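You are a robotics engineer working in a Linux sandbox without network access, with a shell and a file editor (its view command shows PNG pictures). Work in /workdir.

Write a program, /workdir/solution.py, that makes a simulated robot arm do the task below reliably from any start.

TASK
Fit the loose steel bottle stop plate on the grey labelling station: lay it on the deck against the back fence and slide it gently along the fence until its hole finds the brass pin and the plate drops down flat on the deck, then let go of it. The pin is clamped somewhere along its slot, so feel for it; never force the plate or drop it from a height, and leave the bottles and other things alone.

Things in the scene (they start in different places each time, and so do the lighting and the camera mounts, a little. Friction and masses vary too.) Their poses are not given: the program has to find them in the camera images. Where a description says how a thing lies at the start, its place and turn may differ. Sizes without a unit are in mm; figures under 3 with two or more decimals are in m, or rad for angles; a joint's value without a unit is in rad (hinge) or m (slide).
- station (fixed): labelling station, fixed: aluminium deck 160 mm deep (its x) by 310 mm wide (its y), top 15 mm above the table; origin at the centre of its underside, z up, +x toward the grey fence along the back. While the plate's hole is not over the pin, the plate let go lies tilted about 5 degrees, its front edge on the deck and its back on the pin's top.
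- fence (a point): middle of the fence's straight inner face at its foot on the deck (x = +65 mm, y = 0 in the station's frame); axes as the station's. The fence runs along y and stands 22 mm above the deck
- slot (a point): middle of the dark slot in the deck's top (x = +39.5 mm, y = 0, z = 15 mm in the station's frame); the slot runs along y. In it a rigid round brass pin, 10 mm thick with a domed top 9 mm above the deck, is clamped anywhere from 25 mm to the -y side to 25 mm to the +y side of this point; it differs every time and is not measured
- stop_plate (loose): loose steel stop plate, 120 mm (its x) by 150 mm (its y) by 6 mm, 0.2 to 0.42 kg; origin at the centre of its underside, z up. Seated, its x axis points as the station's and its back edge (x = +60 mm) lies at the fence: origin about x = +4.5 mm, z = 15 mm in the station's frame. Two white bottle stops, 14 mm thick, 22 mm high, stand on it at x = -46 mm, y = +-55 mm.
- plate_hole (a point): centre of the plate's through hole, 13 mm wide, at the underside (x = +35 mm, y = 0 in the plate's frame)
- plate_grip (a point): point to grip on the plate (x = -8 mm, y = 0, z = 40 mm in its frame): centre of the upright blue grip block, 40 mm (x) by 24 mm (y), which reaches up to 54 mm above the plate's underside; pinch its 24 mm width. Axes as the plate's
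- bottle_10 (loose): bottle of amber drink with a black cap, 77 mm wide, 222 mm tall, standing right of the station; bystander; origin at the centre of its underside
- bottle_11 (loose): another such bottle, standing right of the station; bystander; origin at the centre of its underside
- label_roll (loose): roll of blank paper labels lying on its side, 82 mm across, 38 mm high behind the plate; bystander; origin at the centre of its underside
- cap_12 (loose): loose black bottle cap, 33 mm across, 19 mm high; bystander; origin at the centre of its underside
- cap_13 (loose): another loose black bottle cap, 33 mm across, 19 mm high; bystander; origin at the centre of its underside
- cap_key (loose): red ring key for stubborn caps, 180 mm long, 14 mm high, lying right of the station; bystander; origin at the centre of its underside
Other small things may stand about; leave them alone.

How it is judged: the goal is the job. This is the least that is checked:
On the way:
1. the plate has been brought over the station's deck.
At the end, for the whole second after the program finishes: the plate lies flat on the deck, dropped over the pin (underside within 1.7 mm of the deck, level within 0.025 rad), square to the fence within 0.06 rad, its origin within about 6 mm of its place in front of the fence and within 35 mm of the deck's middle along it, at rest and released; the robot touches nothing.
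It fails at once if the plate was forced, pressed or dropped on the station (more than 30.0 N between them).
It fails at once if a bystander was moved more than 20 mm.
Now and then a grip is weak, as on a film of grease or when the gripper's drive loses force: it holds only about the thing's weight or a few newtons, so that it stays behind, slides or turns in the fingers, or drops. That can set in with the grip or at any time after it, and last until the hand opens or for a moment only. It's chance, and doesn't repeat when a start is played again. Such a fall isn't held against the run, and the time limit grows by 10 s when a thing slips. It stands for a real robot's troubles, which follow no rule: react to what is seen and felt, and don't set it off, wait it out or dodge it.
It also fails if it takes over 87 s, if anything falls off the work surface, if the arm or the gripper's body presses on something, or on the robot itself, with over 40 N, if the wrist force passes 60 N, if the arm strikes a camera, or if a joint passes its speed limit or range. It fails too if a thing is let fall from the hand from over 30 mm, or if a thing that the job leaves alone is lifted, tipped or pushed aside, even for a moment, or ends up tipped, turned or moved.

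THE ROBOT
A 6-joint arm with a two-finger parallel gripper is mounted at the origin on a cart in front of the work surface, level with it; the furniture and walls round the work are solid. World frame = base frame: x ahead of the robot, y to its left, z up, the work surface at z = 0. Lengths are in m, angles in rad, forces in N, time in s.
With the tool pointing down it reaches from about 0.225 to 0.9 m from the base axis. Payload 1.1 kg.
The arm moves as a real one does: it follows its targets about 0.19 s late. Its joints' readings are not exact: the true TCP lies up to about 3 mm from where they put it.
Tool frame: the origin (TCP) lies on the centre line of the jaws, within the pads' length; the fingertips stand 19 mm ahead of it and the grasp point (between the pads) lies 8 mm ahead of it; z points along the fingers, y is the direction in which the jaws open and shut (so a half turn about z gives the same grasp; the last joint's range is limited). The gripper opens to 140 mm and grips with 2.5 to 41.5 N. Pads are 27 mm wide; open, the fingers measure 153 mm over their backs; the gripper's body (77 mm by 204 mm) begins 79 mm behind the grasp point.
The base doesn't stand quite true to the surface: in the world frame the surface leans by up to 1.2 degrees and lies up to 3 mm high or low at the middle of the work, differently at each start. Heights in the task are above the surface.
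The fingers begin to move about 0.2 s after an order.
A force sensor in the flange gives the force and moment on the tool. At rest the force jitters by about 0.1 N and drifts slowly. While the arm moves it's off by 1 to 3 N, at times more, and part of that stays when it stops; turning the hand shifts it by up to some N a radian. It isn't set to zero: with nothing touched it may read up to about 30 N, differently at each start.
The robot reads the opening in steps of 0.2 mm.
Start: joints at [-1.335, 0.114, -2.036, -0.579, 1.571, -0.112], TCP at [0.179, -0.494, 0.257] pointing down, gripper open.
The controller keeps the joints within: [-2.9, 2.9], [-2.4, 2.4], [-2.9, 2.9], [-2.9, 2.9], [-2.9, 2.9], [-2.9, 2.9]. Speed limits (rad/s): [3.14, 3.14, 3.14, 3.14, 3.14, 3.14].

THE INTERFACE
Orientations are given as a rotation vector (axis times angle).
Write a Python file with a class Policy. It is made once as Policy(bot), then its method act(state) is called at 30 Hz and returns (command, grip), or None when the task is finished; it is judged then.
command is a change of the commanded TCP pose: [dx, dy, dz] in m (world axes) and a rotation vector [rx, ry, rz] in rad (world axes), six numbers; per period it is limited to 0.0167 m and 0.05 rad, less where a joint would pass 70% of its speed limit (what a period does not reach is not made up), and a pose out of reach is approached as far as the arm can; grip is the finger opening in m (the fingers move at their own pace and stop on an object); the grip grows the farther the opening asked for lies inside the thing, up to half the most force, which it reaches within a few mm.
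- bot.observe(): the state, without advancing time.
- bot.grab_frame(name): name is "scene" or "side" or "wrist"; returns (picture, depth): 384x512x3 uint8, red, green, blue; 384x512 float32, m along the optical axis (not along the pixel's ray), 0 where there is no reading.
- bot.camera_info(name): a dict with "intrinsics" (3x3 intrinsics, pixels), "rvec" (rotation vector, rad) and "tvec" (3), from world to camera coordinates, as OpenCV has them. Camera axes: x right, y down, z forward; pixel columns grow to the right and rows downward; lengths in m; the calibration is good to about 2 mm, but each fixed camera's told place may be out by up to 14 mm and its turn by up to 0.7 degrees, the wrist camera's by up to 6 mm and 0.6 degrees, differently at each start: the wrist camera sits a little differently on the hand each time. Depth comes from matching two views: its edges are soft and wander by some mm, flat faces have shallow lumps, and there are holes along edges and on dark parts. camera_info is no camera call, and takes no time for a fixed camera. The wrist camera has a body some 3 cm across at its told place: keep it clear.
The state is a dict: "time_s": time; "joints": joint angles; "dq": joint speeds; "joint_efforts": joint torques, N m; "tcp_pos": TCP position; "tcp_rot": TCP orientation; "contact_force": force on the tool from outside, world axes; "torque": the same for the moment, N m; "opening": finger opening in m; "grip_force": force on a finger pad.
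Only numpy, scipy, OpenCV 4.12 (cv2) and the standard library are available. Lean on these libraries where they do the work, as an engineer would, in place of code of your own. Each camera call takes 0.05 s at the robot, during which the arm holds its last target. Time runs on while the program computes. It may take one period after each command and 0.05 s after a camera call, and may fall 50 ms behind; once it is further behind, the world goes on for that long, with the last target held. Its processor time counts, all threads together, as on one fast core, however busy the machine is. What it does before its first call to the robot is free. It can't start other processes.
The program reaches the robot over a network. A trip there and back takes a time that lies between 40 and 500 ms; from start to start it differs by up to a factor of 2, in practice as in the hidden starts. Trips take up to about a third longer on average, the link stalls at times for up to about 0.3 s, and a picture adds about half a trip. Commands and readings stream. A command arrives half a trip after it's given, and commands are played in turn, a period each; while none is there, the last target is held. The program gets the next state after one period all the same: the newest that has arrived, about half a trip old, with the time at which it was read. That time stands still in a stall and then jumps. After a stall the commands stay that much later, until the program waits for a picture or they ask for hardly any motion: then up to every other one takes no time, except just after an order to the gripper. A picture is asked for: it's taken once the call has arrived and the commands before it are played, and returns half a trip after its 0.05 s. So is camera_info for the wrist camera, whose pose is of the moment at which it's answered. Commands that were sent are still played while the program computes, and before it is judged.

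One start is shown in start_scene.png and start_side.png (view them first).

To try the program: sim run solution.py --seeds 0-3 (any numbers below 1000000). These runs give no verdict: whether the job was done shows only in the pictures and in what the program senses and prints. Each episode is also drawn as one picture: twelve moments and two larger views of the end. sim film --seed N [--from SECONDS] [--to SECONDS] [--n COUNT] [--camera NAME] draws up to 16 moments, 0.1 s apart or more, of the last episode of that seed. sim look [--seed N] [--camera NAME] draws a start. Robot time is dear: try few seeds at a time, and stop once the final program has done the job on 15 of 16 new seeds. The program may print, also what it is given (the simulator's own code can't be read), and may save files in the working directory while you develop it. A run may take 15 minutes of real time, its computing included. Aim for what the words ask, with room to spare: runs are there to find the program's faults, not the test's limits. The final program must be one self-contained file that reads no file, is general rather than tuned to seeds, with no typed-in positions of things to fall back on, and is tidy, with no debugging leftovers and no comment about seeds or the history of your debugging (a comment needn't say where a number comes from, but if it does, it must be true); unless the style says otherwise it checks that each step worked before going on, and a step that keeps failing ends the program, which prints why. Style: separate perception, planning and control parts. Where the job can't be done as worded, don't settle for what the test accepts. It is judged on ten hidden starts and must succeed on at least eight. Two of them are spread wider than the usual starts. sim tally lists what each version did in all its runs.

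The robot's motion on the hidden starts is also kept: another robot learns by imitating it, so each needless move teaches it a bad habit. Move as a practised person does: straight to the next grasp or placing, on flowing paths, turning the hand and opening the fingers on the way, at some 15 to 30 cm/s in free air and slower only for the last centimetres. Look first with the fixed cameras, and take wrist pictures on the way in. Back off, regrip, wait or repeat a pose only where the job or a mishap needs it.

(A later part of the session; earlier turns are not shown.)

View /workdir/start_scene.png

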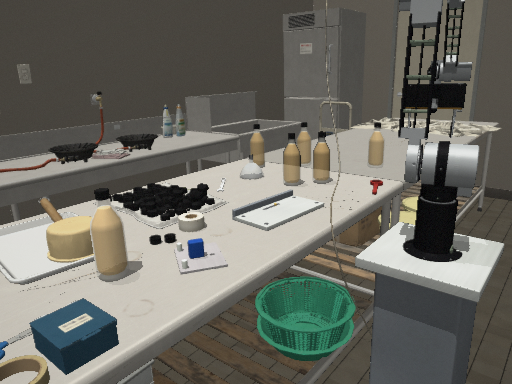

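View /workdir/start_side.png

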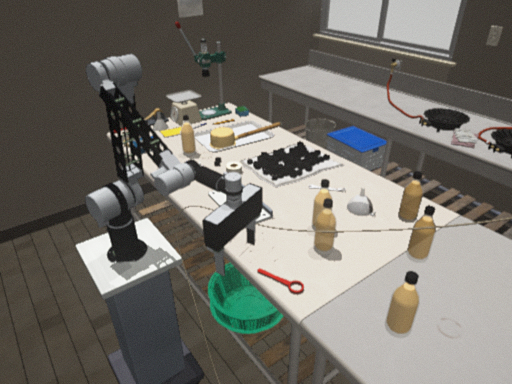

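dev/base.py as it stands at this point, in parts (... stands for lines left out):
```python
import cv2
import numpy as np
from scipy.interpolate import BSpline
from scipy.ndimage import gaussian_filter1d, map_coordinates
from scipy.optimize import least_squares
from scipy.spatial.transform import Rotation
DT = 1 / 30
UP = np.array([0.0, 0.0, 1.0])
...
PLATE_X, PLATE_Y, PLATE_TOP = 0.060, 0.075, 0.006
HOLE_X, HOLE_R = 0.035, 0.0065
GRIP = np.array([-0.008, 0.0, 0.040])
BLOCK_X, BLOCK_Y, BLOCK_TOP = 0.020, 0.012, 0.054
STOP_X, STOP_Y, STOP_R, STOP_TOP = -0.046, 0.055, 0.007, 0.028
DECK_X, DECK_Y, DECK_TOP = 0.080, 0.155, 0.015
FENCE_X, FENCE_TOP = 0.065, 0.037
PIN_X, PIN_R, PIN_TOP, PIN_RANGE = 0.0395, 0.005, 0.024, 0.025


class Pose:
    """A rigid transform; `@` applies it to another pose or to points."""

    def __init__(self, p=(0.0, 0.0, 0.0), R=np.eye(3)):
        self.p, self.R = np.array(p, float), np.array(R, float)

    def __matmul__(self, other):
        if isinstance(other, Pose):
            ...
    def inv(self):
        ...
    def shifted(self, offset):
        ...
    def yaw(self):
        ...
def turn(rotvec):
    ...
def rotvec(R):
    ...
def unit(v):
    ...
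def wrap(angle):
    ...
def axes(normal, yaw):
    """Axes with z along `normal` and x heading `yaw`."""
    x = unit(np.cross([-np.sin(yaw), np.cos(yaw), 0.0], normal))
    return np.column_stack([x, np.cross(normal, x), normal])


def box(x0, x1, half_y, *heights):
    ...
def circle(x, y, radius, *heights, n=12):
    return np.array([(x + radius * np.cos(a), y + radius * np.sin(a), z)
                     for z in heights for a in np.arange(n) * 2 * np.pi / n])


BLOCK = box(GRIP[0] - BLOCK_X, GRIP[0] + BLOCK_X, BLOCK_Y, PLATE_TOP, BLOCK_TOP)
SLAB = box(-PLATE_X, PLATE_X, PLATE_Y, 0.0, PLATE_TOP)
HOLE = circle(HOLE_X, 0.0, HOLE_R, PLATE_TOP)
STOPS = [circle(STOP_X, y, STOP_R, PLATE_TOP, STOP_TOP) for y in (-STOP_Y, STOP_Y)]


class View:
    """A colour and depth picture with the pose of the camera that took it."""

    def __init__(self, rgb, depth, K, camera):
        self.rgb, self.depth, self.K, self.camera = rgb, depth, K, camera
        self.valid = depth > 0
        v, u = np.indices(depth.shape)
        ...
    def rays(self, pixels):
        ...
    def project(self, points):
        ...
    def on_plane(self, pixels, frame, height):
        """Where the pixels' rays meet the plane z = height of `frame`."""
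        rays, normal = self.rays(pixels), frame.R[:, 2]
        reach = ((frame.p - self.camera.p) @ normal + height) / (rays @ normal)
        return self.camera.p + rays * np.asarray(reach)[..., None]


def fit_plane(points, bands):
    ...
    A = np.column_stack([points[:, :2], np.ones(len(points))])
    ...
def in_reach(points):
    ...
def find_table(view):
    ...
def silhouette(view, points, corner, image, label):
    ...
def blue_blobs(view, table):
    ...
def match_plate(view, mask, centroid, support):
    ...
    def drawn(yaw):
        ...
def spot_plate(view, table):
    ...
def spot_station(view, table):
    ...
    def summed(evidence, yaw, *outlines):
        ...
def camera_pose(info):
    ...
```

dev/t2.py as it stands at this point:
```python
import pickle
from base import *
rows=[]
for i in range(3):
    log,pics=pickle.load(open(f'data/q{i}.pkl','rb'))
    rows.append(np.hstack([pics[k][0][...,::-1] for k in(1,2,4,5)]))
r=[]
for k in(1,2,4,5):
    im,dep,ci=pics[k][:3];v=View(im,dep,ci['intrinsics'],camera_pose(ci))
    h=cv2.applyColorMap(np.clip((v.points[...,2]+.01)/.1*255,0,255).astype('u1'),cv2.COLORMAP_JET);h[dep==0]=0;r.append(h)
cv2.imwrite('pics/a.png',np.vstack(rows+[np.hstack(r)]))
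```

```bash
cd /workdir; cat > solution.py <<'E'
"""Fit the bottle stop plate over the pin of the labelling station.

The scene camera finds plate and station roughly. One wrist picture on the way in gives the
grasp, and one in front of the station shows the held plate, the fence and the pin together.
The plate is laid on deck and pin against the fence, slid under force control until the pin
stops bearing it, lowered flat, checked and released.

Parts: geometry, perception, planning, control, and the task that ties them together.
"""
from collections import deque

import cv2
import numpy as np
from scipy.optimize import least_squares
from scipy.spatial.transform import Rotation

# ======================================================================================
# Geometry (m, rad, N, s)
# ======================================================================================

DT = 1 / 30
UP = np.array([0.0, 0.0, 1.0])
POINTING_DOWN = np.diag([1.0, -1.0, -1.0])
GRASP_AHEAD = 0.008

PLATE_X, PLATE_Y, PLATE_TOP = 0.060, 0.075, 0.006
HOLE_X, HOLE_R = 0.035, 0.0065
GRIP = np.array([-0.008, 0.0, 0.040])
BLOCK_X, BLOCK_Y, BLOCK_TOP = 0.020, 0.012, 0.054
STOP_X, STOP_Y, STOP_R, STOP_TOP = -0.046, 0.055, 0.007, 0.028
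DECK_X, DECK_Y, DECK_TOP = 0.080, 0.155, 0.015
FENCE_X, FENCE_TOP, FENCE_THICK = 0.065, 0.037, 0.012
PIN_X, PIN_R, PIN_TOP, PIN_RANGE = 0.0395, 0.005, 0.024, 0.025
TILT_ON_PIN = np.arcsin((PIN_TOP - DECK_TOP) / (PLATE_X + HOLE_X))


class Pose:
    """A rigid transform; `@` applies it to another pose or to points."""

    def __init__(self, p=(0.0, 0.0, 0.0), R=np.eye(3)):
        self.p, self.R = np.array(p, float), np.array(R, float)

    def __matmul__(self, other):
        if isinstance(other, Pose):
            return Pose(self @ other.p, self.R @ other.R)
        return np.asarray(other) @ self.R.T + self.p

    def inv(self):
        return Pose(-self.p @ self.R, self.R.T)

    def shifted(self, offset):
        return Pose(self.p + offset, self.R)

    @property
    def yaw(self):
        return np.arctan2(self.R[1, 0], self.R[0, 0])

    @property
    def tilt(self):
        return np.arccos(min(self.R[2, 2], 1.0))


def turn(rotvec):
    return Rotation.from_rotvec(rotvec).as_matrix()


def unit(v):
    return v / np.linalg.norm(v)


def wrap(angle):
    return (angle + np.pi) % (2 * np.pi) - np.pi


def axes(normal, yaw):
    """Axes with z along `normal` and x heading `yaw`."""
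    x = unit(np.cross([-np.sin(yaw), np.cos(yaw), 0.0], normal))
    return np.column_stack([x, np.cross(normal, x), normal])


def box(x0, x1, half_y, *heights):
    corners = ((x0, -half_y), (x1, -half_y), (x1, half_y), (x0, half_y))
    return np.array([(x, y, z) for z in heights for x, y in corners])


def circle(x, y, radius, *heights):
    angles = np.linspace(0, 2 * np.pi, 12, endpoint=False)
    return np.array([(x + radius * np.cos(a), y + radius * np.sin(a), z) for z in heights for a in angles])


def outside_plate(local):
    """How far points, given in the plate's frame, lie outside its outline (negative: inside)."""
    return np.maximum(np.abs(local[..., 0]) - PLATE_X, np.abs(local[..., 1]) - PLATE_Y)


def in_reach(points):
    radius = np.hypot(points[..., 0], points[..., 1])
    return (radius > 0.225) & (radius < 0.9) & (points[..., 0] > 0)


BLOCK = box(GRIP[0] - BLOCK_X, GRIP[0] + BLOCK_X, BLOCK_Y, PLATE_TOP, BLOCK_TOP)
SLAB = box(-PLATE_X, PLATE_X, PLATE_Y, 0.0, PLATE_TOP)
HOLE = circle(HOLE_X, 0.0, HOLE_R, PLATE_TOP)
STOPS = [circle(STOP_X, y, STOP_R, PLATE_TOP, STOP_TOP) for y in (-STOP_Y, STOP_Y)]


# ======================================================================================
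# Perception
# ======================================================================================

class View:
    """A colour and depth picture with the pose of the camera that took it."""

    def __init__(self, rgb, depth, intrinsics, camera):
        self.rgb, self.depth, self.camera = rgb, depth, camera
        self.focal, self.centre = intrinsics.diagonal()[:2], intrinsics[:2, 2]
        self.hsv = cv2.cvtColor(rgb, cv2.COLOR_RGB2HSV)
        self.valid = depth > 0
        self.pixels = np.stack(np.indices(depth.shape)[::-1], axis=-1)
        self.points = self.rays(self.pixels) * depth[..., None] + camera.p

    def rays(self, pixels):
        return (pixels - self.centre) / self.focal @ self.camera.R.T[:2] + self.camera.R[:, 2]

    def project(self, points):
        local = self.camera.inv() @ points
        return local[..., :2] / local[..., 2:] * self.focal + self.centre

    def on_plane(self, pixels, frame, height=0.0):
        """Where the pixels' rays meet the plane z = height of `frame`."""
        rays, normal = self.rays(pixels), frame.R[:, 2]
        reach = ((frame.p - self.camera.p) @ normal + height) / (rays @ normal)
        return self.camera.p + rays * np.asarray(reach)[..., None]

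    def window(self, points):
        """The slice of the picture that holds the points."""
        pixels = np.clip(self.project(points), 0, self.depth.shape[::-1]).astype(int)
        low, high = pixels.min(axis=0), pixels.max(axis=0)
        return np.s_[low[1]:high[1], low[0]:high[0]]

    def cloud(self, stride):
        return self.points[::stride, ::stride][self.valid[::stride, ::stride]]

    def patches(self, low, high, least_area):
        """Connected patches within a range of hue, saturation and value: (mask, centroid)."""
        _, labels, stats, centroids = cv2.connectedComponentsWithStats(cv2.inRange(self.hsv, low, high))
        for k in np.flatnonzero(stats[1:, cv2.CC_STAT_AREA] >= least_area) + 1:
            yield labels == k, centroids[k]


def fit_plane(points, frame, bands):
    """Move `frame` onto the plane of the points near its z = 0, in ever narrower bands."""
    local = frame.inv() @ points
    terms = np.column_stack([local[:, :2], np.ones(len(local))])
    slope = np.zeros(3)
    for band in bands:
        near = np.abs(terms @ slope - local[:, 2]) < band
        if near.sum() >= 20:
            slope = np.linalg.lstsq(terms[near], local[near, 2], rcond=None)[0]
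    return frame @ Pose(slope[2] * UP, axes(unit(np.array([-slope[0], -slope[1], 1.0])), 0.0))


def find_table(view):
    points = view.cloud(3)
    points = points[in_reach(points) & (np.abs(points[:, 2]) < 0.06)]
    return fit_plane(points, Pose(np.median(points[:, 2]) * UP), (0.025, 0.015, 0.008, 0.005, 0.005))


def block_candidates(view):
    """Blue patches of about the grip block's size, within reach: (mask, centroid)."""
    for mask, centroid in view.patches((103, 90, 20), (125, 255, 255), 25):
        seen = mask & view.valid
        if seen.sum() >= 10:
            place = np.median(view.points[seen], axis=0)
            area = mask.sum() * (np.median(view.depth[seen]) / view.focal[0]) ** 2
            if in_reach(place) and -0.02 < place[2] < 0.25 and 4e-4 < area < 45e-4:
                yield mask, centroid


def match_plate(view, mask, centroid, table):
    """Turn a drawing of the plate on the table about a blue patch: (score, pose) of the best turn."""
    middle = BLOCK.mean(axis=0)
    centre = view.on_plane(centroid, table, middle[2])
    crop = view.window(centre + circle(0, 0, 0.125, -0.03, 0.03))
    pixels, blue = view.pixels[crop], mask[crop]
    # Steel and table differ more in tint than in brightness, so tint counts triple.
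    colour = cv2.cvtColor(view.rgb[crop].astype(np.float32), cv2.COLOR_RGB2YCrCb) * [1, 3, 3]
    radius = np.linalg.norm((view.on_plane(pixels, table, PLATE_TOP) - centre)[..., :2], axis=-1)
    off_steel, off_table = (np.linalg.norm(colour - np.median(colour[zone & ~blue], axis=0), axis=-1)
                            for zone in (radius < 0.06, (radius > 0.09) & (radius < 0.125)))
    neither = np.clip(np.minimum(off_steel, off_table) / 12 - 1, -1, 1)
    steel = np.minimum(np.clip((off_table - off_steel) / 8, -1, 1), np.maximum(-neither, -0.3))
    evidence = (steel, neither, 2.0 * blue - 1)
    parts = ((SLAB, 1), (SLAB[4:], 0), (HOLE, 1), (STOPS[0], 1), (STOPS[1], 1), (BLOCK, 2))

    def drawn(yaw):
        pose = Pose(centre, table.R @ turn(yaw * UP)) @ Pose(-middle)
        labels = np.full(blue.shape, 255, np.uint8)
        for part, label in parts:
            outline = np.round((view.project(pose @ part) - pixels[0, 0]) * 16).astype(np.int32)
            cv2.fillConvexPoly(labels, cv2.convexHull(outline), label, shift=4)
        return sum(e[labels == k].sum() for k, e in enumerate(evidence)) / np.sum(labels < 255), pose

    return max(map(drawn, np.radians(np.arange(0, 360, 3))), key=lambda match: match[0])


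def spot_plate(view, table):
    """The plate's rough pose from a fixed camera, or None."""
    matches = [match_plate(view, *patch, table) for patch in block_candidates(view)]
    return max(matches, key=lambda match: match[0], default=(0, None))[1]


def spot_station(view, table):
    """The station's rough pose from a fixed camera (a deck-sized step in the table), or None."""
    cell, corner, shape, reach = 0.008, np.array([0.15, -0.7]), (100, 175), 26
    points = table.inv() @ view.cloud(1)
    index = np.round((points[:, :2] - corner) / cell).astype(int)
    keep = ((index >= 0) & (index < shape)).all(axis=1) & (points[:, 2] > -0.02)
    flat = np.ravel_multi_index(index[keep].T, shape)
    total, count = (np.bincount(flat, weights, np.prod(shape)).reshape(shape).astype(np.float32)
                    for weights in (points[keep, 2], None))
    total, count = (cv2.GaussianBlur(grid, (3, 3), 0.6) for grid in (total, count))
    height = total / np.maximum(count, 0.01)
    raised = np.clip(2 * height / DECK_TOP - 1, -1, 1) * (count > 0.01)
    deck_high = np.minimum(raised, np.clip((0.032 - height) / 0.006, -1, 1))

    def footprint(margin, yaw):
        outline = box(-DECK_X - margin, FENCE_X, DECK_Y + margin, 0) @ turn(yaw * UP).T
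        cells = np.round((outline[:, 1::-1] / cell + reach) * 16).astype(np.int32)
        return cv2.fillConvexPoly(np.zeros((2 * reach + 1,) * 2, np.float32), cells, 1, shift=4)

    def score(yaw):
        deck = footprint(0.0, yaw)
        apron = footprint(0.025, yaw) - deck
        return (cv2.filter2D(deck_high, -1, deck, borderType=cv2.BORDER_CONSTANT)
                - cv2.filter2D(raised, -1, apron, borderType=cv2.BORDER_CONSTANT)) / deck.sum()

    yaws = np.radians(np.arange(-54, 55, 3))
    scores = np.array([score(yaw) for yaw in yaws])
    if scores.max() < 0.3:
        return None
    best, *cells = np.unravel_index(scores.argmax(), scores.shape)
    return table @ Pose((*(corner + cell * np.array(cells)), 0.0), turn(yaws[best] * UP))


def plate_face(view, mask):
    """A frame on the plate's top face at the foot of the blue block."""
    block = view.points[cv2.erode(mask.astype(np.uint8), None).astype(bool) & view.valid]
    if len(block) < 40:
        return None
    top = block[block[:, 2] > np.percentile(block[:, 2], 90) - 0.012]
    face = fit_plane(top, Pose(np.median(top, axis=0)), (0.008, 0.003, 0.0015, 0.001))
    face = face @ Pose((PLATE_TOP - BLOCK_TOP) * UP)
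    crop = view.window(face @ circle(0, 0, 0.06, 0))
    points = view.points[crop][view.valid[crop]]
    radius = np.linalg.norm(points - face.p, axis=1)
    return fit_plane(points[(radius > 0.028) & (radius < 0.055)], face, (0.015, 0.006, 0.003, 0.0015))


def fit_plate(view, face):
    """Fit the plate's outline to the step in depth round `face`: (score, pose)."""
    crop = view.window(face @ circle(0, 0, 0.125, 0))
    valid, points = view.valid[crop], view.points[crop]
    if valid.sum() < 1000:
        return 0.0, None
    height = (points - face.p) @ face.R[:, 2]
    flat = face.inv() @ view.on_plane(view.pixels[crop], face)
    on, below = valid & (np.abs(height) < PLATE_TOP / 2), valid & (height <= -PLATE_TOP / 2)
    on = cv2.morphologyEx(on.astype(np.uint8), cv2.MORPH_CLOSE, None)
    on = cv2.morphologyEx(on, cv2.MORPH_OPEN, np.ones((5, 5)))
    beside_step, beside_cover = (cv2.dilate(zone.astype(np.uint8), np.ones((size, size))) > 0
                                 for zone, size in ((below, 5), (valid & (height > PLATE_TOP), 9)))
    rim = flat[(on > cv2.erode(on, None)) & beside_step & ~beside_cover]
    on = on > 0
    if len(rim) < 80:
        return 0.0, None
    steel, ground = flat[::3, ::3][on[::3, ::3]], flat[::3, ::3][below[::3, ::3]]

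    def placed(x, y, yaw):
        return Pose((x, y, -PLATE_TOP), turn(yaw * UP)) @ Pose((-GRIP[0], 0.0, 0.0))

    def overlap(place):
        back = placed(*place).inv()
        return (np.sum(outside_plate(back @ steel) < 0) - np.sum(outside_plate(back @ ground) < 0)) / len(steel)

    # The fourth unknown is the amount by which the soft depth edges swell or shrink the outline.
    yaw = max(np.radians(np.arange(0, 360, 6)), key=lambda angle: overlap((0, 0, angle)))
    place = least_squares(lambda v: outside_plate(placed(*v[:3]).inv() @ rim) - v[3], [0, 0, yaw, 0],
                          loss="cauchy", f_scale=0.001, x_scale=[1, 1, 15, 1]).x[:3]
    plate = face @ placed(*place)
    if (plate.inv() @ face.p)[0] > 0:  # The block stands on the plate's -x half.
        plate = plate @ Pose(R=turn(np.pi * UP))
    inner = points[on & valid][::2]
    inner = inner[outside_plate(plate.inv() @ inner) < -0.005]
    top = fit_plane(inner, plate @ Pose(PLATE_TOP * UP), (0.003, 0.001))
    return overlap(place), top @ Pose(-PLATE_TOP * UP)


def measure_plate(view):
    """The plate's pose from a wrist picture, lying or held, or None."""
    faces = [plate_face(view, mask) for mask, _ in block_candidates(view)]
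    fits = [fit_plate(view, face) for face in faces if face is not None]
    score, plate = max(fits, key=lambda fit: fit[0], default=(0.0, None))
    return plate if score > 0.65 else None


def measure_station(view, rough, plate):
    """The station's pose from its deck and fence in a wrist picture, or None."""
    points = view.cloud(2)
    points = points[outside_plate(plate.inv() @ points) > 0.003]
    local = rough.inv() @ points
    on_deck = ((np.abs(local[:, 0] + 0.01) < 0.06) & (np.abs(local[:, 1]) < DECK_Y - 0.015)
               & (np.abs(local[:, 2] - DECK_TOP) < 0.03))
    if on_deck.sum() < 200:
        return None
    deck = Pose((*rough.p[:2], np.median(points[on_deck, 2])), axes(UP, rough.yaw))
    deck = fit_plane(points[on_deck], deck, (0.006, 0.003, 0.0015, 0.001))
    local = deck.inv() @ points
    ridge = local[(np.abs(local[:, 2] - (FENCE_TOP - DECK_TOP)) < 0.003)
                  & (np.abs(local[:, 0] - FENCE_X) < 0.05) & (np.abs(local[:, 1]) < DECK_Y + 0.04), :2]
    fence = ridge[np.abs(ridge[:, 1]) < DECK_Y - 0.03]
    for band in (1.5 * FENCE_THICK, FENCE_THICK, 0.75 * FENCE_THICK):
        if len(fence) < 150:
            return None
        along, middle = cv2.fitLine(np.float32(fence * 1000), cv2.DIST_HUBER, 8, 0.01, 1e-4).reshape(2, 2)
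        along, middle = along * np.sign(along[1]), middle / 1000
        across = np.array([along[1], -along[0]])
        fence = ridge[np.abs((ridge - middle) @ across) < band]
    ends = np.percentile((fence - middle) @ along, [1, 99])
    origin = middle + along * ends.mean() - across * (FENCE_X + FENCE_THICK / 2)
    return deck @ Pose((*origin, -DECK_TOP), turn(np.arctan2(across[1], across[0]) * UP))


def find_pin(view, station):
    """The brass pin's place (x, y) in the station's frame, or None if it isn't in plain view."""
    dome = PIN_TOP - PIN_R
    whole = np.pi * (PIN_R * view.focal[0] / (view.camera.inv() @ (station @ [PIN_X, 0, dome]))[2]) ** 2
    for mask, centroid in view.patches((8, 100, 35), (32, 255, 255), 0.4 * whole):
        x, y, _ = station.inv() @ view.on_plane(centroid, station, dome)
        if abs(x - PIN_X) < 0.004 and abs(y) < PIN_RANGE + 0.015 and mask.sum() < 2.2 * whole:
            return np.array([x, y])
    return None


def is_seated(plate, station, held=False):
    """Whether the plate lies flat at the fence, which it can only do with the pin in its hole."""
    local = station.inv() @ plate
    hole = local @ [HOLE_X, 0.0, 0.0]
    return (hole[2] - DECK_TOP < (0.003 if held else 0.002) and local.tilt < (0.04 if held else 0.025)
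            and abs(hole[0] - PIN_X) < 0.005 and abs(hole[1]) < PIN_RANGE + 0.015 and abs(local.yaw) < 0.05)


def find_clutter(view, table, plate):
    """All but the plate and the hand that isn't bare table, as (x, y, height above the table)."""
    points = view.cloud(3)
    height = (table.inv() @ points)[:, 2]
    beyond_edge = height < -0.02
    points[beyond_edge] = view.on_plane(view.project(points[beyond_edge]), table)
    keep = (beyond_edge | ((height > 0.011) & (height < 0.11))) & (outside_plate(plate.inv() @ points) > 0.004)
    return np.column_stack([points[keep, :2], height[keep]])


class Cameras:
    """Takes pictures; the wrist camera's place on the hand is asked for once, at rest."""

    def __init__(self, bot):
        self.bot = bot
        self.wrist_intrinsics = self.mount = None

    @staticmethod
    def told_pose(info):
        return Pose(info["tvec"], turn(info["rvec"])).inv()

    def learn_mount(self):
        """Ask where the wrist camera sits; returns how long the network trip took."""
        asked = self.bot.observe()["time_s"]
        info = self.bot.camera_info("wrist")
        state = self.bot.observe()
        self.wrist_intrinsics, self.mount = info["intrinsics"], hand_of(state).inv() @ self.told_pose(info)
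        return state["time_s"] - asked

    def fixed(self, name):
        info = self.bot.camera_info(name)
        return View(*self.bot.grab_frame(name), info["intrinsics"], self.told_pose(info))

    def wrist(self):
        """A wrist picture and the hand's pose when it was taken."""
        picture = self.bot.grab_frame("wrist")
        hand = hand_of(self.bot.observe())
        return View(*picture, self.wrist_intrinsics, hand @ self.mount), hand


# ======================================================================================
# Planning
#
# The hand's frame is the tool's, flipped so that z points up. A waypoint is that frame as
# (x, y, z, yaw, pitch, roll), with the yaw unwrapped to follow the last joint.
# ======================================================================================

SPEED, CARRY_SPEED, TURN_RATE = 0.30, 0.24, 1.3
LAST_JOINT_RANGE = 2.88
HOVER_HEIGHT = 0.16  # The gripper's body clears the bottles at this height of the TCP.
VIEWING_GAP = 0.06  # Held this far from the fence, the plate leaves the slot in view.
RUN_UP = 0.010  # The slide starts this far from the pin, so that plain steel rests on it.
GRIP_LEVER = PLATE_X + GRIP[0]
DROP = GRIP_LEVER * TILT_ON_PIN  # How far the grip sinks as the plate comes down flat.


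def hand_of(state):
    return Pose(state["tcp_pos"], turn(state["tcp_rot"]) @ POINTING_DOWN)


def hand_at(waypoint):
    return Pose(waypoint[:3], Rotation.from_euler("ZYX", waypoint[3:]).as_matrix())


def stroke(change, speed, ramp=0.5):
    """Per-period steps that make a change of waypoint, easing in and out over `ramp` seconds."""
    cruise = max(np.linalg.norm(change[:3]) / speed, np.linalg.norm(change[3:]) / TURN_RATE)
    profile = np.convolve(np.ones(int(cruise / DT) + 1), np.hanning(int(ramp / DT) + 2)[1:-1])
    return np.outer(profile / profile.sum(), change)


def blend(first, second, overlap):
    """Two strokes run together, the second starting `overlap` seconds before the first ends."""
    start = max(len(first) - int(overlap / DT), 0)
    steps = np.zeros((max(len(first), start + len(second)), 6))
    steps[:len(first)] += first
    steps[start:start + len(second)] += second
    return steps


def rise(height):
    return np.array([0.0, 0.0, height, 0.0, 0.0, 0.0])


def plate_on_deck(x, y, lift, tilt):
    """The plate in the station's frame, hinged up by `tilt` about its front edge.

    x and lift count from where it touches fence and deck.
    """
    hinge = Pose((FENCE_X - 2 * PLATE_X * np.cos(tilt) + x, y, DECK_TOP + lift), turn([0.0, -tilt, 0.0]))
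    return hinge @ Pose((PLATE_X, 0.0, 0.0))


def slide_span(pin, coming_from):
    """Where along the fence the slide starts and ends: past the pin if it was seen, else the whole slot."""
    middle, half = (0.0, PIN_RANGE + RUN_UP) if pin is None else (pin[1], RUN_UP)
    side = 1.0 if coming_from > middle else -1.0
    return middle + side * half, middle - side * half


class Planner:
    """Chooses waypoints and the strokes between them."""

    def __init__(self, state):
        x, y, _ = state["tcp_pos"]
        self.side_offset = np.hypot(x, y) * np.sin(np.arctan2(y, x) - state["joints"][0])

    def base_angle(self, place):
        return np.arctan2(place[1], place[0]) - np.arcsin(self.side_offset / np.hypot(place[0], place[1]))

    def twist(self, hand):
        """The last joint's angle for a pose of the hand."""
        return wrap(self.base_angle(hand.p) - hand.yaw)

    def waypoint(self, hand):
        yaw = self.base_angle(hand.p) - np.clip(self.twist(hand), -LAST_JOINT_RANGE, LAST_JOINT_RANGE)
        return np.array([*hand.p, yaw, *Rotation.from_matrix(hand.R).as_euler("ZYX")[1:]])

    def grasp(self, plate):
        """The grasp's waypoint, and whether it is the wrong way round.

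        Fitting takes the grasp with the camera over the hole. Where the last joint can't
        reach that one, the opposite grasp serves to turn the plate first.
        """
        hand = plate @ Pose(GRIP + GRASP_AHEAD * UP)
        backwards = abs(self.twist(hand)) > LAST_JOINT_RANGE + 0.02
        return self.waypoint(hand @ Pose(R=turn(np.pi * backwards * UP))), backwards

    def hover(self, plate):
        x, y, _, yaw, _, _ = self.grasp(plate)[0]
        return np.array([x, y, HOVER_HEIGHT, yaw, 0.0, 0.0])

    def turned_spot(self, plate, clutter):
        """The nearest free place for the plate, turned so that the fitting grasp is within range."""
        near = clutter[np.linalg.norm(clutter[:, :2] - plate.p[:2], axis=1) < 0.2]
        shifts = np.arange(-0.06, 0.061, 0.015)
        options = []
        for shift in ((x, y, 0.0) for x in shifts for y in shifts):
            for twist in (LAST_JOINT_RANGE - 0.15, 0.15 - LAST_JOINT_RANGE):
                angle = wrap(self.twist(plate @ Pose(shift)) - twist)
                spot = plate @ Pose(shift, turn(angle * UP))
                crowding = np.clip(0.02 - outside_plate(spot.inv() @ near), 0, None).sum()
                options.append((crowding + np.linalg.norm(shift) + 0.1 * abs(angle), spot))
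        return min(options, key=lambda option: option[0])[1]

    @staticmethod
    def travel(start, goal):
        """Move the empty hand, climbing first if it is low and bowing the path round the base."""
        climb = rise(max(goal[2] - start[2], 0.0))
        steps = stroke(goal - start - climb, SPEED, 0.6)
        path = start[:2] + np.cumsum(steps[:, :2], axis=0)
        middle = path[len(path) // 2]
        bow = unit(middle) * max(0.36 - np.linalg.norm(middle), 0.0) * (np.linalg.norm((goal - start)[:2]) > 0.3)
        progress = np.cumsum(np.linalg.norm(steps, axis=1) + 1e-12)
        steps[:, :2] += np.outer(np.diff(np.sin(np.pi * progress / progress[-1]), prepend=0.0), bow)
        return blend(stroke(climb, SPEED), steps, 0.4) if climb[2] > 0.005 else steps

    @staticmethod
    def descend(start, goal):
        """Line the hand up while it is still high, and come straight down."""
        down = rise(goal[2] - start[2])
        aside = stroke(goal - start - down, SPEED, 0.4)
        return blend(aside, stroke(down, 0.2), 0.5)

    @staticmethod
    def clearance(start, goal, held, clutter):
        """How high above the table the held plate must travel between two waypoints."""
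        swept = np.zeros(len(clutter), bool)
        for waypoint in np.linspace(start, goal, 20):
            swept |= outside_plate((hand_at(waypoint) @ held).inv() @ clutter) < 0.012
        heights = np.sort(clutter[swept, 2])
        return 0.02 + (max(heights[-4], 0.0) if len(heights) >= 4 else 0.0)

    @staticmethod
    def carry(start, goal, height):
        """Lift straight up, and round off into the swing to the goal at `height` of the TCP."""
        height = max(height, start[2], goal[2])
        up, down = rise(height - start[2]), rise(goal[2] - height)
        steps = blend(stroke(up, 0.2), stroke(goal - start - up - down, CARRY_SPEED, 0.6), 0.35)
        return blend(steps, stroke(down, 0.15), 0.45) if down[2] < 0 else steps


# ======================================================================================
# Control: generators that yield one command a period
# ======================================================================================

OPEN, SHUT = 0.056, 0.010
ARM_LAG = 0.19
STIFFNESS = np.array([4000.0, 2000.0, 5500.0])  # Of arm and grip: to the fence, along it, down.
FENCE_FORCE, SLIDE_FORCE, SEAT_FORCE, BUMP_FORCE = 2.5, 6.0, 9.0, 12.0
SLIDE_SPEED = 0.007


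class Mishap(Exception):
    """A step didn't work; the task may try again."""


class Arm:
    """Keeps the commanded waypoint and the latest readings."""

    def __init__(self, state, waypoint):
        self.state, self.target, self.grip = state, waypoint, state["opening"]
        self.delay = ARM_LAG  # From a command to the reading that shows it; the network trip is added.
        self.forces = deque([state["contact_force"]], maxlen=3)

    def sense(self, state):
        self.state = state
        self.forces.append(state["contact_force"])

    @property
    def hand(self):
        return hand_of(self.state)

    @property
    def force(self):
        return np.mean(self.forces, axis=0)

    @property
    def time(self):
        return self.state["time_s"]

    @property
    def has_block(self):
        return abs(self.state["opening"] - 2 * BLOCK_Y) < 0.004

    def command(self, waypoint):
        rotation = Rotation.from_matrix(hand_at(waypoint).R @ hand_at(self.target).R.T).as_rotvec()
        change = np.concatenate([waypoint[:3] - self.target[:3], rotation])
        self.target = waypoint
        return change, self.grip

    def hold(self, seconds, until=lambda: False):
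        for _ in range(round(seconds / DT)):
            if until():
                return True
            yield self.command(self.target)
        return until()

    def follow(self, steps, alarm=lambda: False):
        """Play a stroke; on an alarm, brake and return False."""
        for step in steps:
            if alarm():
                for share in (0.75, 0.5, 0.25):
                    yield self.command(self.target + share * step)
                return False
            yield self.command(self.target + step)
        return True

    def close(self):
        self.grip = SHUT
        return (yield from self.hold(1.0 + self.delay, lambda: self.has_block and self.state["grip_force"] > 12))

    def open(self):
        self.grip = OPEN
        return (yield from self.hold(1.0 + self.delay, lambda: self.state["opening"] > 2 * BLOCK_Y + 0.005))


class Fitting:
    """Force control of the held plate on the station.

    `place` is the plate's commanded place: to the fence, along it, and the grip's height,
    zero where the plate should rest on deck and pin. Once it rests there, lowering the grip
    hinges the plate down about its front edge.
    """

    STAND_OFF = np.array([-0.0012, 0.0, 0.002])

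    def __init__(self, arm, planner, station, held, sag):
        self.arm, self.planner, self.station, self.held, self.sag = arm, planner, station, held, sag
        self.place = self.STAND_OFF.copy()
        self.rest_height = -np.inf
        self.unloaded = arm.force
        self.history = deque(maxlen=60)

    def waypoint(self):
        x, y, height = self.place
        sunk = np.clip(self.rest_height - height, 0.0, DROP)
        plate = plate_on_deck(x, y, height + sunk, TILT_ON_PIN - sunk / GRIP_LEVER)
        return self.planner.waypoint(self.station @ plate @ self.held.inv()) - self.sag

    @property
    def push(self):
        """The plate's force on the station, in the station's axes."""
        return (self.unloaded - self.arm.force) @ self.station.R

    @property
    def reached(self):
        """Where the joints put the plate's grip, in the station's frame."""
        return self.station.inv() @ self.arm.hand @ self.held @ GRIP

    def press(self, fence, down, along=None):
        """One period towards the forces asked for, and to `along` the fence (None: yield sideways).

        A force reading answers the place commanded one delay earlier, so the correction is
        added to that place. This keeps late readings from winding up the force.
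        """
        if not self.arm.has_block:
            raise Mishap("the plate slipped out of the fingers on the station")
        if np.linalg.norm(self.push) > 22:
            raise Mishap("the plate jammed on the station")
        self.history.append((self.arm.time, *self.place))
        times, *places = np.transpose(self.history)
        earlier = np.array([np.interp(self.arm.time - self.arm.delay, times, axis) for axis in places])
        wanted = earlier + (np.array([fence, 0.0, -down]) - self.push) / STIFFNESS
        self.place += np.clip(0.4 * (wanted - self.place), -0.0004, 0.0004) * [1, along is None, 1]
        if along is not None:
            self.place[1] += np.clip(along - self.place[1], -0.0004, 0.0004)
        if self.place[2] < -DROP - 0.006 or abs(self.place[0]) > 0.008:
            raise Mishap("the plate gives way in the fingers")
        return self.arm.command(self.waypoint())

    def approach(self, along):
        """Bring the plate to just short of fence, deck and pin."""
        self.place[1] = along
        last = np.array([*self.station.R @ [0.004, 0.0, -0.007], 0.0, 0.0, 0.0])
        steps = blend(stroke(self.waypoint() - last - self.arm.target, 0.15), stroke(last, 0.02, 0.3), 0.35)
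        clear = yield from self.arm.follow(
            steps, lambda: not self.arm.has_block or np.linalg.norm(self.push) > SLIDE_FORCE + 1)
        if not clear:
            raise Mishap("the plate slipped or touched early on the way down")
        yield from self.arm.hold(self.arm.delay - 0.1)
        if np.linalg.norm(self.push) < 3:
            self.unloaded = self.arm.force

    def lay(self):
        """Rest the plate on deck and pin, against the fence."""
        for _ in range(round(6 / DT)):
            if -self.push[2] > 0.75 * SLIDE_FORCE:
                self.rest_height = self.place[2]
                return
            yield self.press(FENCE_FORCE, SLIDE_FORCE + 1, self.place[1])
        raise Mishap("the deck wasn't felt")

    def slide(self, end):
        """Slide along the fence until the pin stops bearing the plate; returns where the pin lies."""
        direction = np.sign(end - self.place[1])
        top = self.reached[2]
        while (end - self.reached[1]) * direction > 0:
            unborne = -self.push[2] < 0.55 * SLIDE_FORCE or self.reached[2] < top - 0.0015
            if unborne:
                return self.reached[1] + direction * HOLE_R / 2
            if self.push[1] * direction > SEAT_FORCE:
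                return self.reached[1]
            yield self.press(FENCE_FORCE, SLIDE_FORCE, self.place[1] + direction * SLIDE_SPEED * DT)
        raise Mishap("the hole didn't find the pin")

    def seat(self, along):
        """Let the plate down over the pin, whose dome centres it, until the deck bears it."""
        borne = 0
        for _ in range(round(4 / DT)):
            sunk = self.rest_height - self.place[2]
            yield self.press(1.0, SEAT_FORCE if sunk < DROP else SLIDE_FORCE, along if sunk < DROP / 2 else None)
            borne = borne + 1 if sunk > 0.8 * DROP and -self.push[2] > 0.8 * SLIDE_FORCE else 0
            if borne > 4:
                return


# ======================================================================================
# Task
# ======================================================================================

ATTEMPTS = 5
LAST_START = 72.0  # No fresh attempt is begun after this time.


class Policy:
    def __init__(self, bot):
        state = bot.observe()
        self.cameras = Cameras(bot)
        self.planner = Planner(state)
        self.arm = Arm(state, self.planner.waypoint(hand_of(state)))
        self.plate = self.station = self.held = None
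        self.clutter = np.empty((0, 3))
        self.table_height = 0.0
        self.commands = self.run()

    def act(self, state):
        self.arm.sense(state)
        return next(self.commands, None)

    def run(self):
        for _ in range(ATTEMPTS):
            try:
                yield from self.attempt()
                print("Done: the plate lies flat over the pin.")
                return
            except Mishap as mishap:
                print(f"At {self.arm.time:.1f} s: {mishap}.")
                yield from self.put_down()
            if self.arm.time > LAST_START:
                break
        print("Giving up: the plate could not be fitted, for the reasons above.")

    def attempt(self):
        if self.station is None:
            yield from self.survey()
        else:
            view = yield from self.look_at_plate()
            if self.seen_seated(view):
                return
        if self.planner.grasp(self.plate)[1]:
            yield from self.turn_plate()
        yield from self.pick()
        yield from self.bring()
        yield from self.fit()
        yield from self.let_go()
        view, _ = self.cameras.wrist()
        if not self.seen_seated(view):
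            raise Mishap("the plate doesn't lie flat after its release")

    def spot(self):
        """Rough poses from the first fixed camera that shows the plate: (view, table, plate)."""
        for name in ("scene", "side"):
            view = self.cameras.fixed(name)
            table = find_table(view)
            plate = spot_plate(view, table)
            if plate is not None:
                return view, table, plate
        raise Mishap("no fixed camera shows the plate")

    def survey(self):
        """Find everything from afar, go to the plate, and correct the far view by the near one."""
        far_view, table, spotted = self.spot()
        self.arm.delay = ARM_LAG + np.clip(self.cameras.learn_mount(), 0.04, 0.5)
        station = spot_station(far_view, table)
        if station is None:
            raise Mishap("the station wasn't found")
        clutter = find_clutter(far_view, table, spotted)
        clutter = clutter[in_reach(clutter) & (np.linalg.norm((clutter - spotted.p)[:, :2], axis=1) > 0.15)]
        self.plate = spotted
        view = yield from self.look_at_plate()
        error = self.plate.p - spotted.p
        self.table_height = self.plate.p[2]
        self.station = Pose((*(station.p + error)[:2], self.table_height), axes(UP, station.yaw))
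        self.clutter = np.vstack([clutter + error * [1, 1, 0], find_clutter(view, self.plate, self.plate)])

    def look_at_plate(self):
        """Hover over the plate, lined up for the grasp, and measure its pose."""
        self.arm.grip = OPEN
        for _ in range(3):
            hover = self.planner.hover(self.plate)
            if np.abs(hover - self.arm.target).max() > 0.01:
                yield from self.arm.follow(self.planner.travel(self.arm.target, hover))
            yield from self.arm.hold(0.1)
            view, _ = self.cameras.wrist()
            plate = measure_plate(view)
            self.plate = self.spot()[2] if plate is None else plate
            off = self.planner.hover(self.plate) - self.arm.target
            if plate is not None and np.linalg.norm(off[:2]) < 0.06 and abs(off[3]) < 0.6:
                return view
        raise Mishap("the wrist camera doesn't show the plate")

    def seen_seated(self, view, held=False):
        plate = measure_plate(view)
        if plate is None:
            return False
        self.plate = plate
        return is_seated(plate, measure_station(view, self.station, plate) or self.station, held)

    def pick(self):
        grasp, _ = self.planner.grasp(self.plate)
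        unloaded = self.arm.force
        clear = yield from self.arm.follow(self.planner.descend(self.arm.target, grasp),
                                           lambda: (self.arm.force - unloaded)[2] > BUMP_FORCE)
        if not clear:
            raise Mishap("the fingers met something above the grip block")
        for _ in range(2):
            if (yield from self.arm.close()):
                self.held = hand_at(grasp).inv() @ self.plate
                return
            yield from self.arm.open()
        raise Mishap("the fingers got no firm grip on the block")

    def carry(self, plate, least_lift):
        """Carry the held plate over the clutter to a pose."""
        start, goal = self.arm.target, self.planner.waypoint(plate @ self.held.inv())
        lift = self.table_height + self.planner.clearance(start, goal, self.held, self.clutter) - self.plate.p[2]
        steps = self.planner.carry(start, goal, start[2] + max(lift, least_lift))
        if not (yield from self.arm.follow(steps, lambda: not self.track_plate())):
            raise Mishap("the plate slipped out of the fingers")

    def track_plate(self):
        """Whether the plate is still held; if it is, note where."""
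        if self.arm.has_block:
            self.plate = self.arm.hand @ self.held
        return self.arm.has_block

    def turn_plate(self):
        """Turn the plate a little on the table, so that it can be taken the right way round."""
        spot = self.planner.turned_spot(self.plate, self.clutter)
        yield from self.pick()
        yield from self.carry(spot.shifted(0.002 * UP), 0.02)
        yield from self.put_down()
        yield from self.look_at_plate()
        if self.planner.grasp(self.plate)[1]:
            raise Mishap("the plate still lies the wrong way round")

    def bring(self):
        lift = FENCE_TOP - DECK_TOP + 0.012
        yield from self.carry(self.station @ plate_on_deck(-VIEWING_GAP, RUN_UP, lift, TILT_ON_PIN), 0.03)

    def fit(self):
        yield from self.arm.hold(0.15)
        view, hand = self.cameras.wrist()
        plate = measure_plate(view)
        if plate is None or np.linalg.norm(hand.inv() @ (plate @ GRIP)) > 0.035:
            raise Mishap("the plate isn't seen in the fingers")
        self.plate, self.held = plate, hand.inv() @ plate
        station = measure_station(view, self.station, plate)
        if station is None:
            raise Mishap("the wrist camera doesn't show deck and fence")
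        self.station = station
        start, end = slide_span(find_pin(view, station), (station.inv() @ plate.p)[1])
        yield from self.arm.hold(0.1)
        fitting = Fitting(self.arm, self.planner, station, self.held,
                          sag=self.planner.waypoint(self.arm.hand) - self.arm.target)
        yield from fitting.approach(start)
        yield from fitting.lay()
        pin = yield from fitting.slide(end)
        yield from fitting.seat(pin)
        view, hand = self.cameras.wrist()
        if not self.seen_seated(view, held=True):
            raise Mishap("the plate didn't come down flat")

    def put_down(self):
        """Empty the hand, lowering the plate by feel first if it is still held."""
        yield from self.let_go()

    def let_go(self):
        """Open the fingers and draw them straight up off the block."""
        yield from self.arm.open()
        self.held = None
        yield from self.arm.follow(stroke(rise(max(HOVER_HEIGHT - self.arm.target[2], 0.0)), 0.25))
E
cat > dev/t4.py <<'E'
import sys,pickle,time;sys.path.insert(0,'.')
from solution import *
np.set_printoptions(precision=4,suppress=True,linewidth=200)
rows=[]
for i in range(3):
    log,pics=pickle.load(open(f'data/q{i}.pkl','rb'));r=[]
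    V=[View(p[0],p[1],p[2]['intrinsics'],Cameras.told_pose(p[2])) for p in pics]
    t=time.process_time();tb=find_table(V[0]);sp=spot_plate(V[0],tb);st=spot_station(V[0],tb);print('scene',sp.p,sp.yaw,st.p,st.yaw,time.process_time()-t)
    pl=measure_plate(V[2]);st=Pose((*(st.p+pl.p-sp.p)[:2],pl.p[2]),axes(UP,st.yaw));print(' corrected',st.p)
    for k in range(1,7):
        v=V[k];t=time.process_time();p=measure_plate(v) if k>1 else pl;t1=time.process_time()
        h=hand_of(pics[k][4]).inv()@p
        s=measure_station(v,st,p) if k in(1,4,5,6) else None
        print(k,'held',h.p,Rotation.from_matrix(h.R).as_rotvec(),*(('st',s.p,Rotation.from_matrix(s.R).as_euler('xyz'),find_pin(v,s)) if s else ()),round(t1-t,3),round(time.process_time()-t1,3))
        if k in(2,4):
            I=cv2.resize(v.rgb[...,::-1],None,fx=3,fy=3,interpolation=cv2.INTER_CUBIC)
            for P in[p@SLAB[4:],p@HOLE]+([s@box(-.08,.065,.155,.015),s@box(.065,.077,.155,.037)] if s else []):
                cv2.polylines(I,[((v.project(P)*3+1)*16).astype('i4')],True,(0,0,255),1,shift=4)
            r.append(I[150:850,300:1000] if k==2 else I[150:850,100:1330])
    rows.append(np.hstack(r))
cv2.imwrite('pics/a.png',np.vstack(rows[:2]))
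E
OMP_NUM_THREADS=1 OPENBLAS_NUM_THREADS=1 python3 dev/t4.py
```

View /workdir/pics/a.png

```text
scene [0.4069 0.2807 0.0084] 1.6231425270533082 [ 0.574  -0.084   0.0036] -0.10471192156877748 0.12237338400000003
 corrected [ 0.5653 -0.0835  0.0001]
1 held [-0.1836  0.3461 -0.1703] [ 0.0198 -0.0111  1.7073] st [ 0.5669 -0.0813 -0.0074] [ 0.0198  0.0008 -0.0977] [ 0.0391 -0.0227] 0.0 0.019
2 held [ 0.0102  0.0093 -0.1207] [ 0.0023 -0.0169 -0.0035] 0.018 0.0
3 held [ 0.0077 -0.0012 -0.0497] [ 0.0043 -0.0154  0.0246] 0.023 0.0
4 held [ 0.008  -0.0013 -0.0497] [ 0.0026 -0.0168  0.026 ] st [ 0.5617 -0.0907 -0.006 ] [ 0.0197  0.003  -0.1265] [ 0.039  -0.0225] 0.023 0.017
5 held [ 0.008  -0.0011 -0.0497] [ 0.0022 -0.0165  0.0266] st [ 0.5611 -0.0875 -0.0098] [ 0.0197  0.0011 -0.1137] [ 0.0394 -0.0225] 0.023 0.013
6 held [ 0.0076 -0.0014 -0.0496] [-0.0007 -0.023  -0.0071] st [ 0.5603 -0.0912 -0.0059] [ 0.0197  0.0016 -0.1128] [ 0.0395 -0.019 ] 0.022 0.016
scene [0.4874 0.3015 0.0071] -3.0368677568370757 [0.614 0.004 0.007] -0.20944680748969158 0.12091502500000006
 corrected [ 0.6164  0.0018 -0.0029]
1 held [-0.1413  0.2711 -0.1737] [-0.0161 -0.0081 -2.8445] st [ 0.6111  0.0135 -0.0047] [-0.0007  0.0145 -0.19  ] [0.0391 0.0053] 0.0 0.007
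2 held [ 0.0058  0.002  -0.124 ] [ 0.0058 -0.0058  0.07  ] 0.019 0.0
3 held [ 0.0114  0.0012 -0.0495] [ 0.0078 -0.0081  0.0741] 0.023 0.0
4 held [ 0.0124  0.0001 -0.05  ] [0.004  0.0061 0.0025] st [ 0.6051  0.0023 -0.004 ] [-0.0009  0.0157 -0.2343] [0.0399 0.0054] 0.024 0.009
5 held [ 0.0124  0.0001 -0.0499] [0.004  0.0062 0.0047] st [ 0.6051  0.0054 -0.007 ] [-0.0005  0.0138 -0.2069] [0.0403 0.0056] 0.025 0.009
6 held [ 0.0143  0.0002 -0.049 ] [ 0.0017 -0.0495  0.0073] st [ 0.6043  0.0032 -0.0032] [-0.0005  0.0149 -0.2063] None 0.023 0.01
scene [0.5797 0.2625 0.0032] 1.099712730684826 [ 0.6297 -0.1     0.005 ] 0.0 0.11411019700000002
 corrected [ 0.6255 -0.1064  0.0004]
1 held [-0.0044  0.3555 -0.1705] [ 0.0007 -0.0124  1.0704] st [ 0.6232 -0.1165 -0.0019] [ 0.0126 -0.0175  0.0555] [0.0392 0.0019] 0.0 0.008
2 held [ 0.0013  0.0003 -0.1204] [-0.0074 -0.0091  0.0051] 0.018 0.0
3 held [ 0.0035  0.0085 -0.0498] [ 0.0073 -0.0203  1.3664] 0.025 0.0
4 held [ 0.0055  0.0081 -0.0499] [-0.0085 -0.0161  1.5664] st [ 0.6132 -0.0651 -0.0012] [ 0.0027 -0.014   0.0586] None 0.023 0.007
5 held [ 0.0057  0.0079 -0.0499] [-0.0084 -0.0159  1.5696] st [ 0.6136 -0.0518 -0.0043] [ 0.0021 -0.017   0.0354] None 0.024 0.007
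6 held [ 0.0044  0.0067 -0.0441] [-0.0126  0.0073  1.5695] st [ 0.613  -0.0416 -0.0004] [ 0.0024 -0.0152  0.0402] None 0.021 0.009
```

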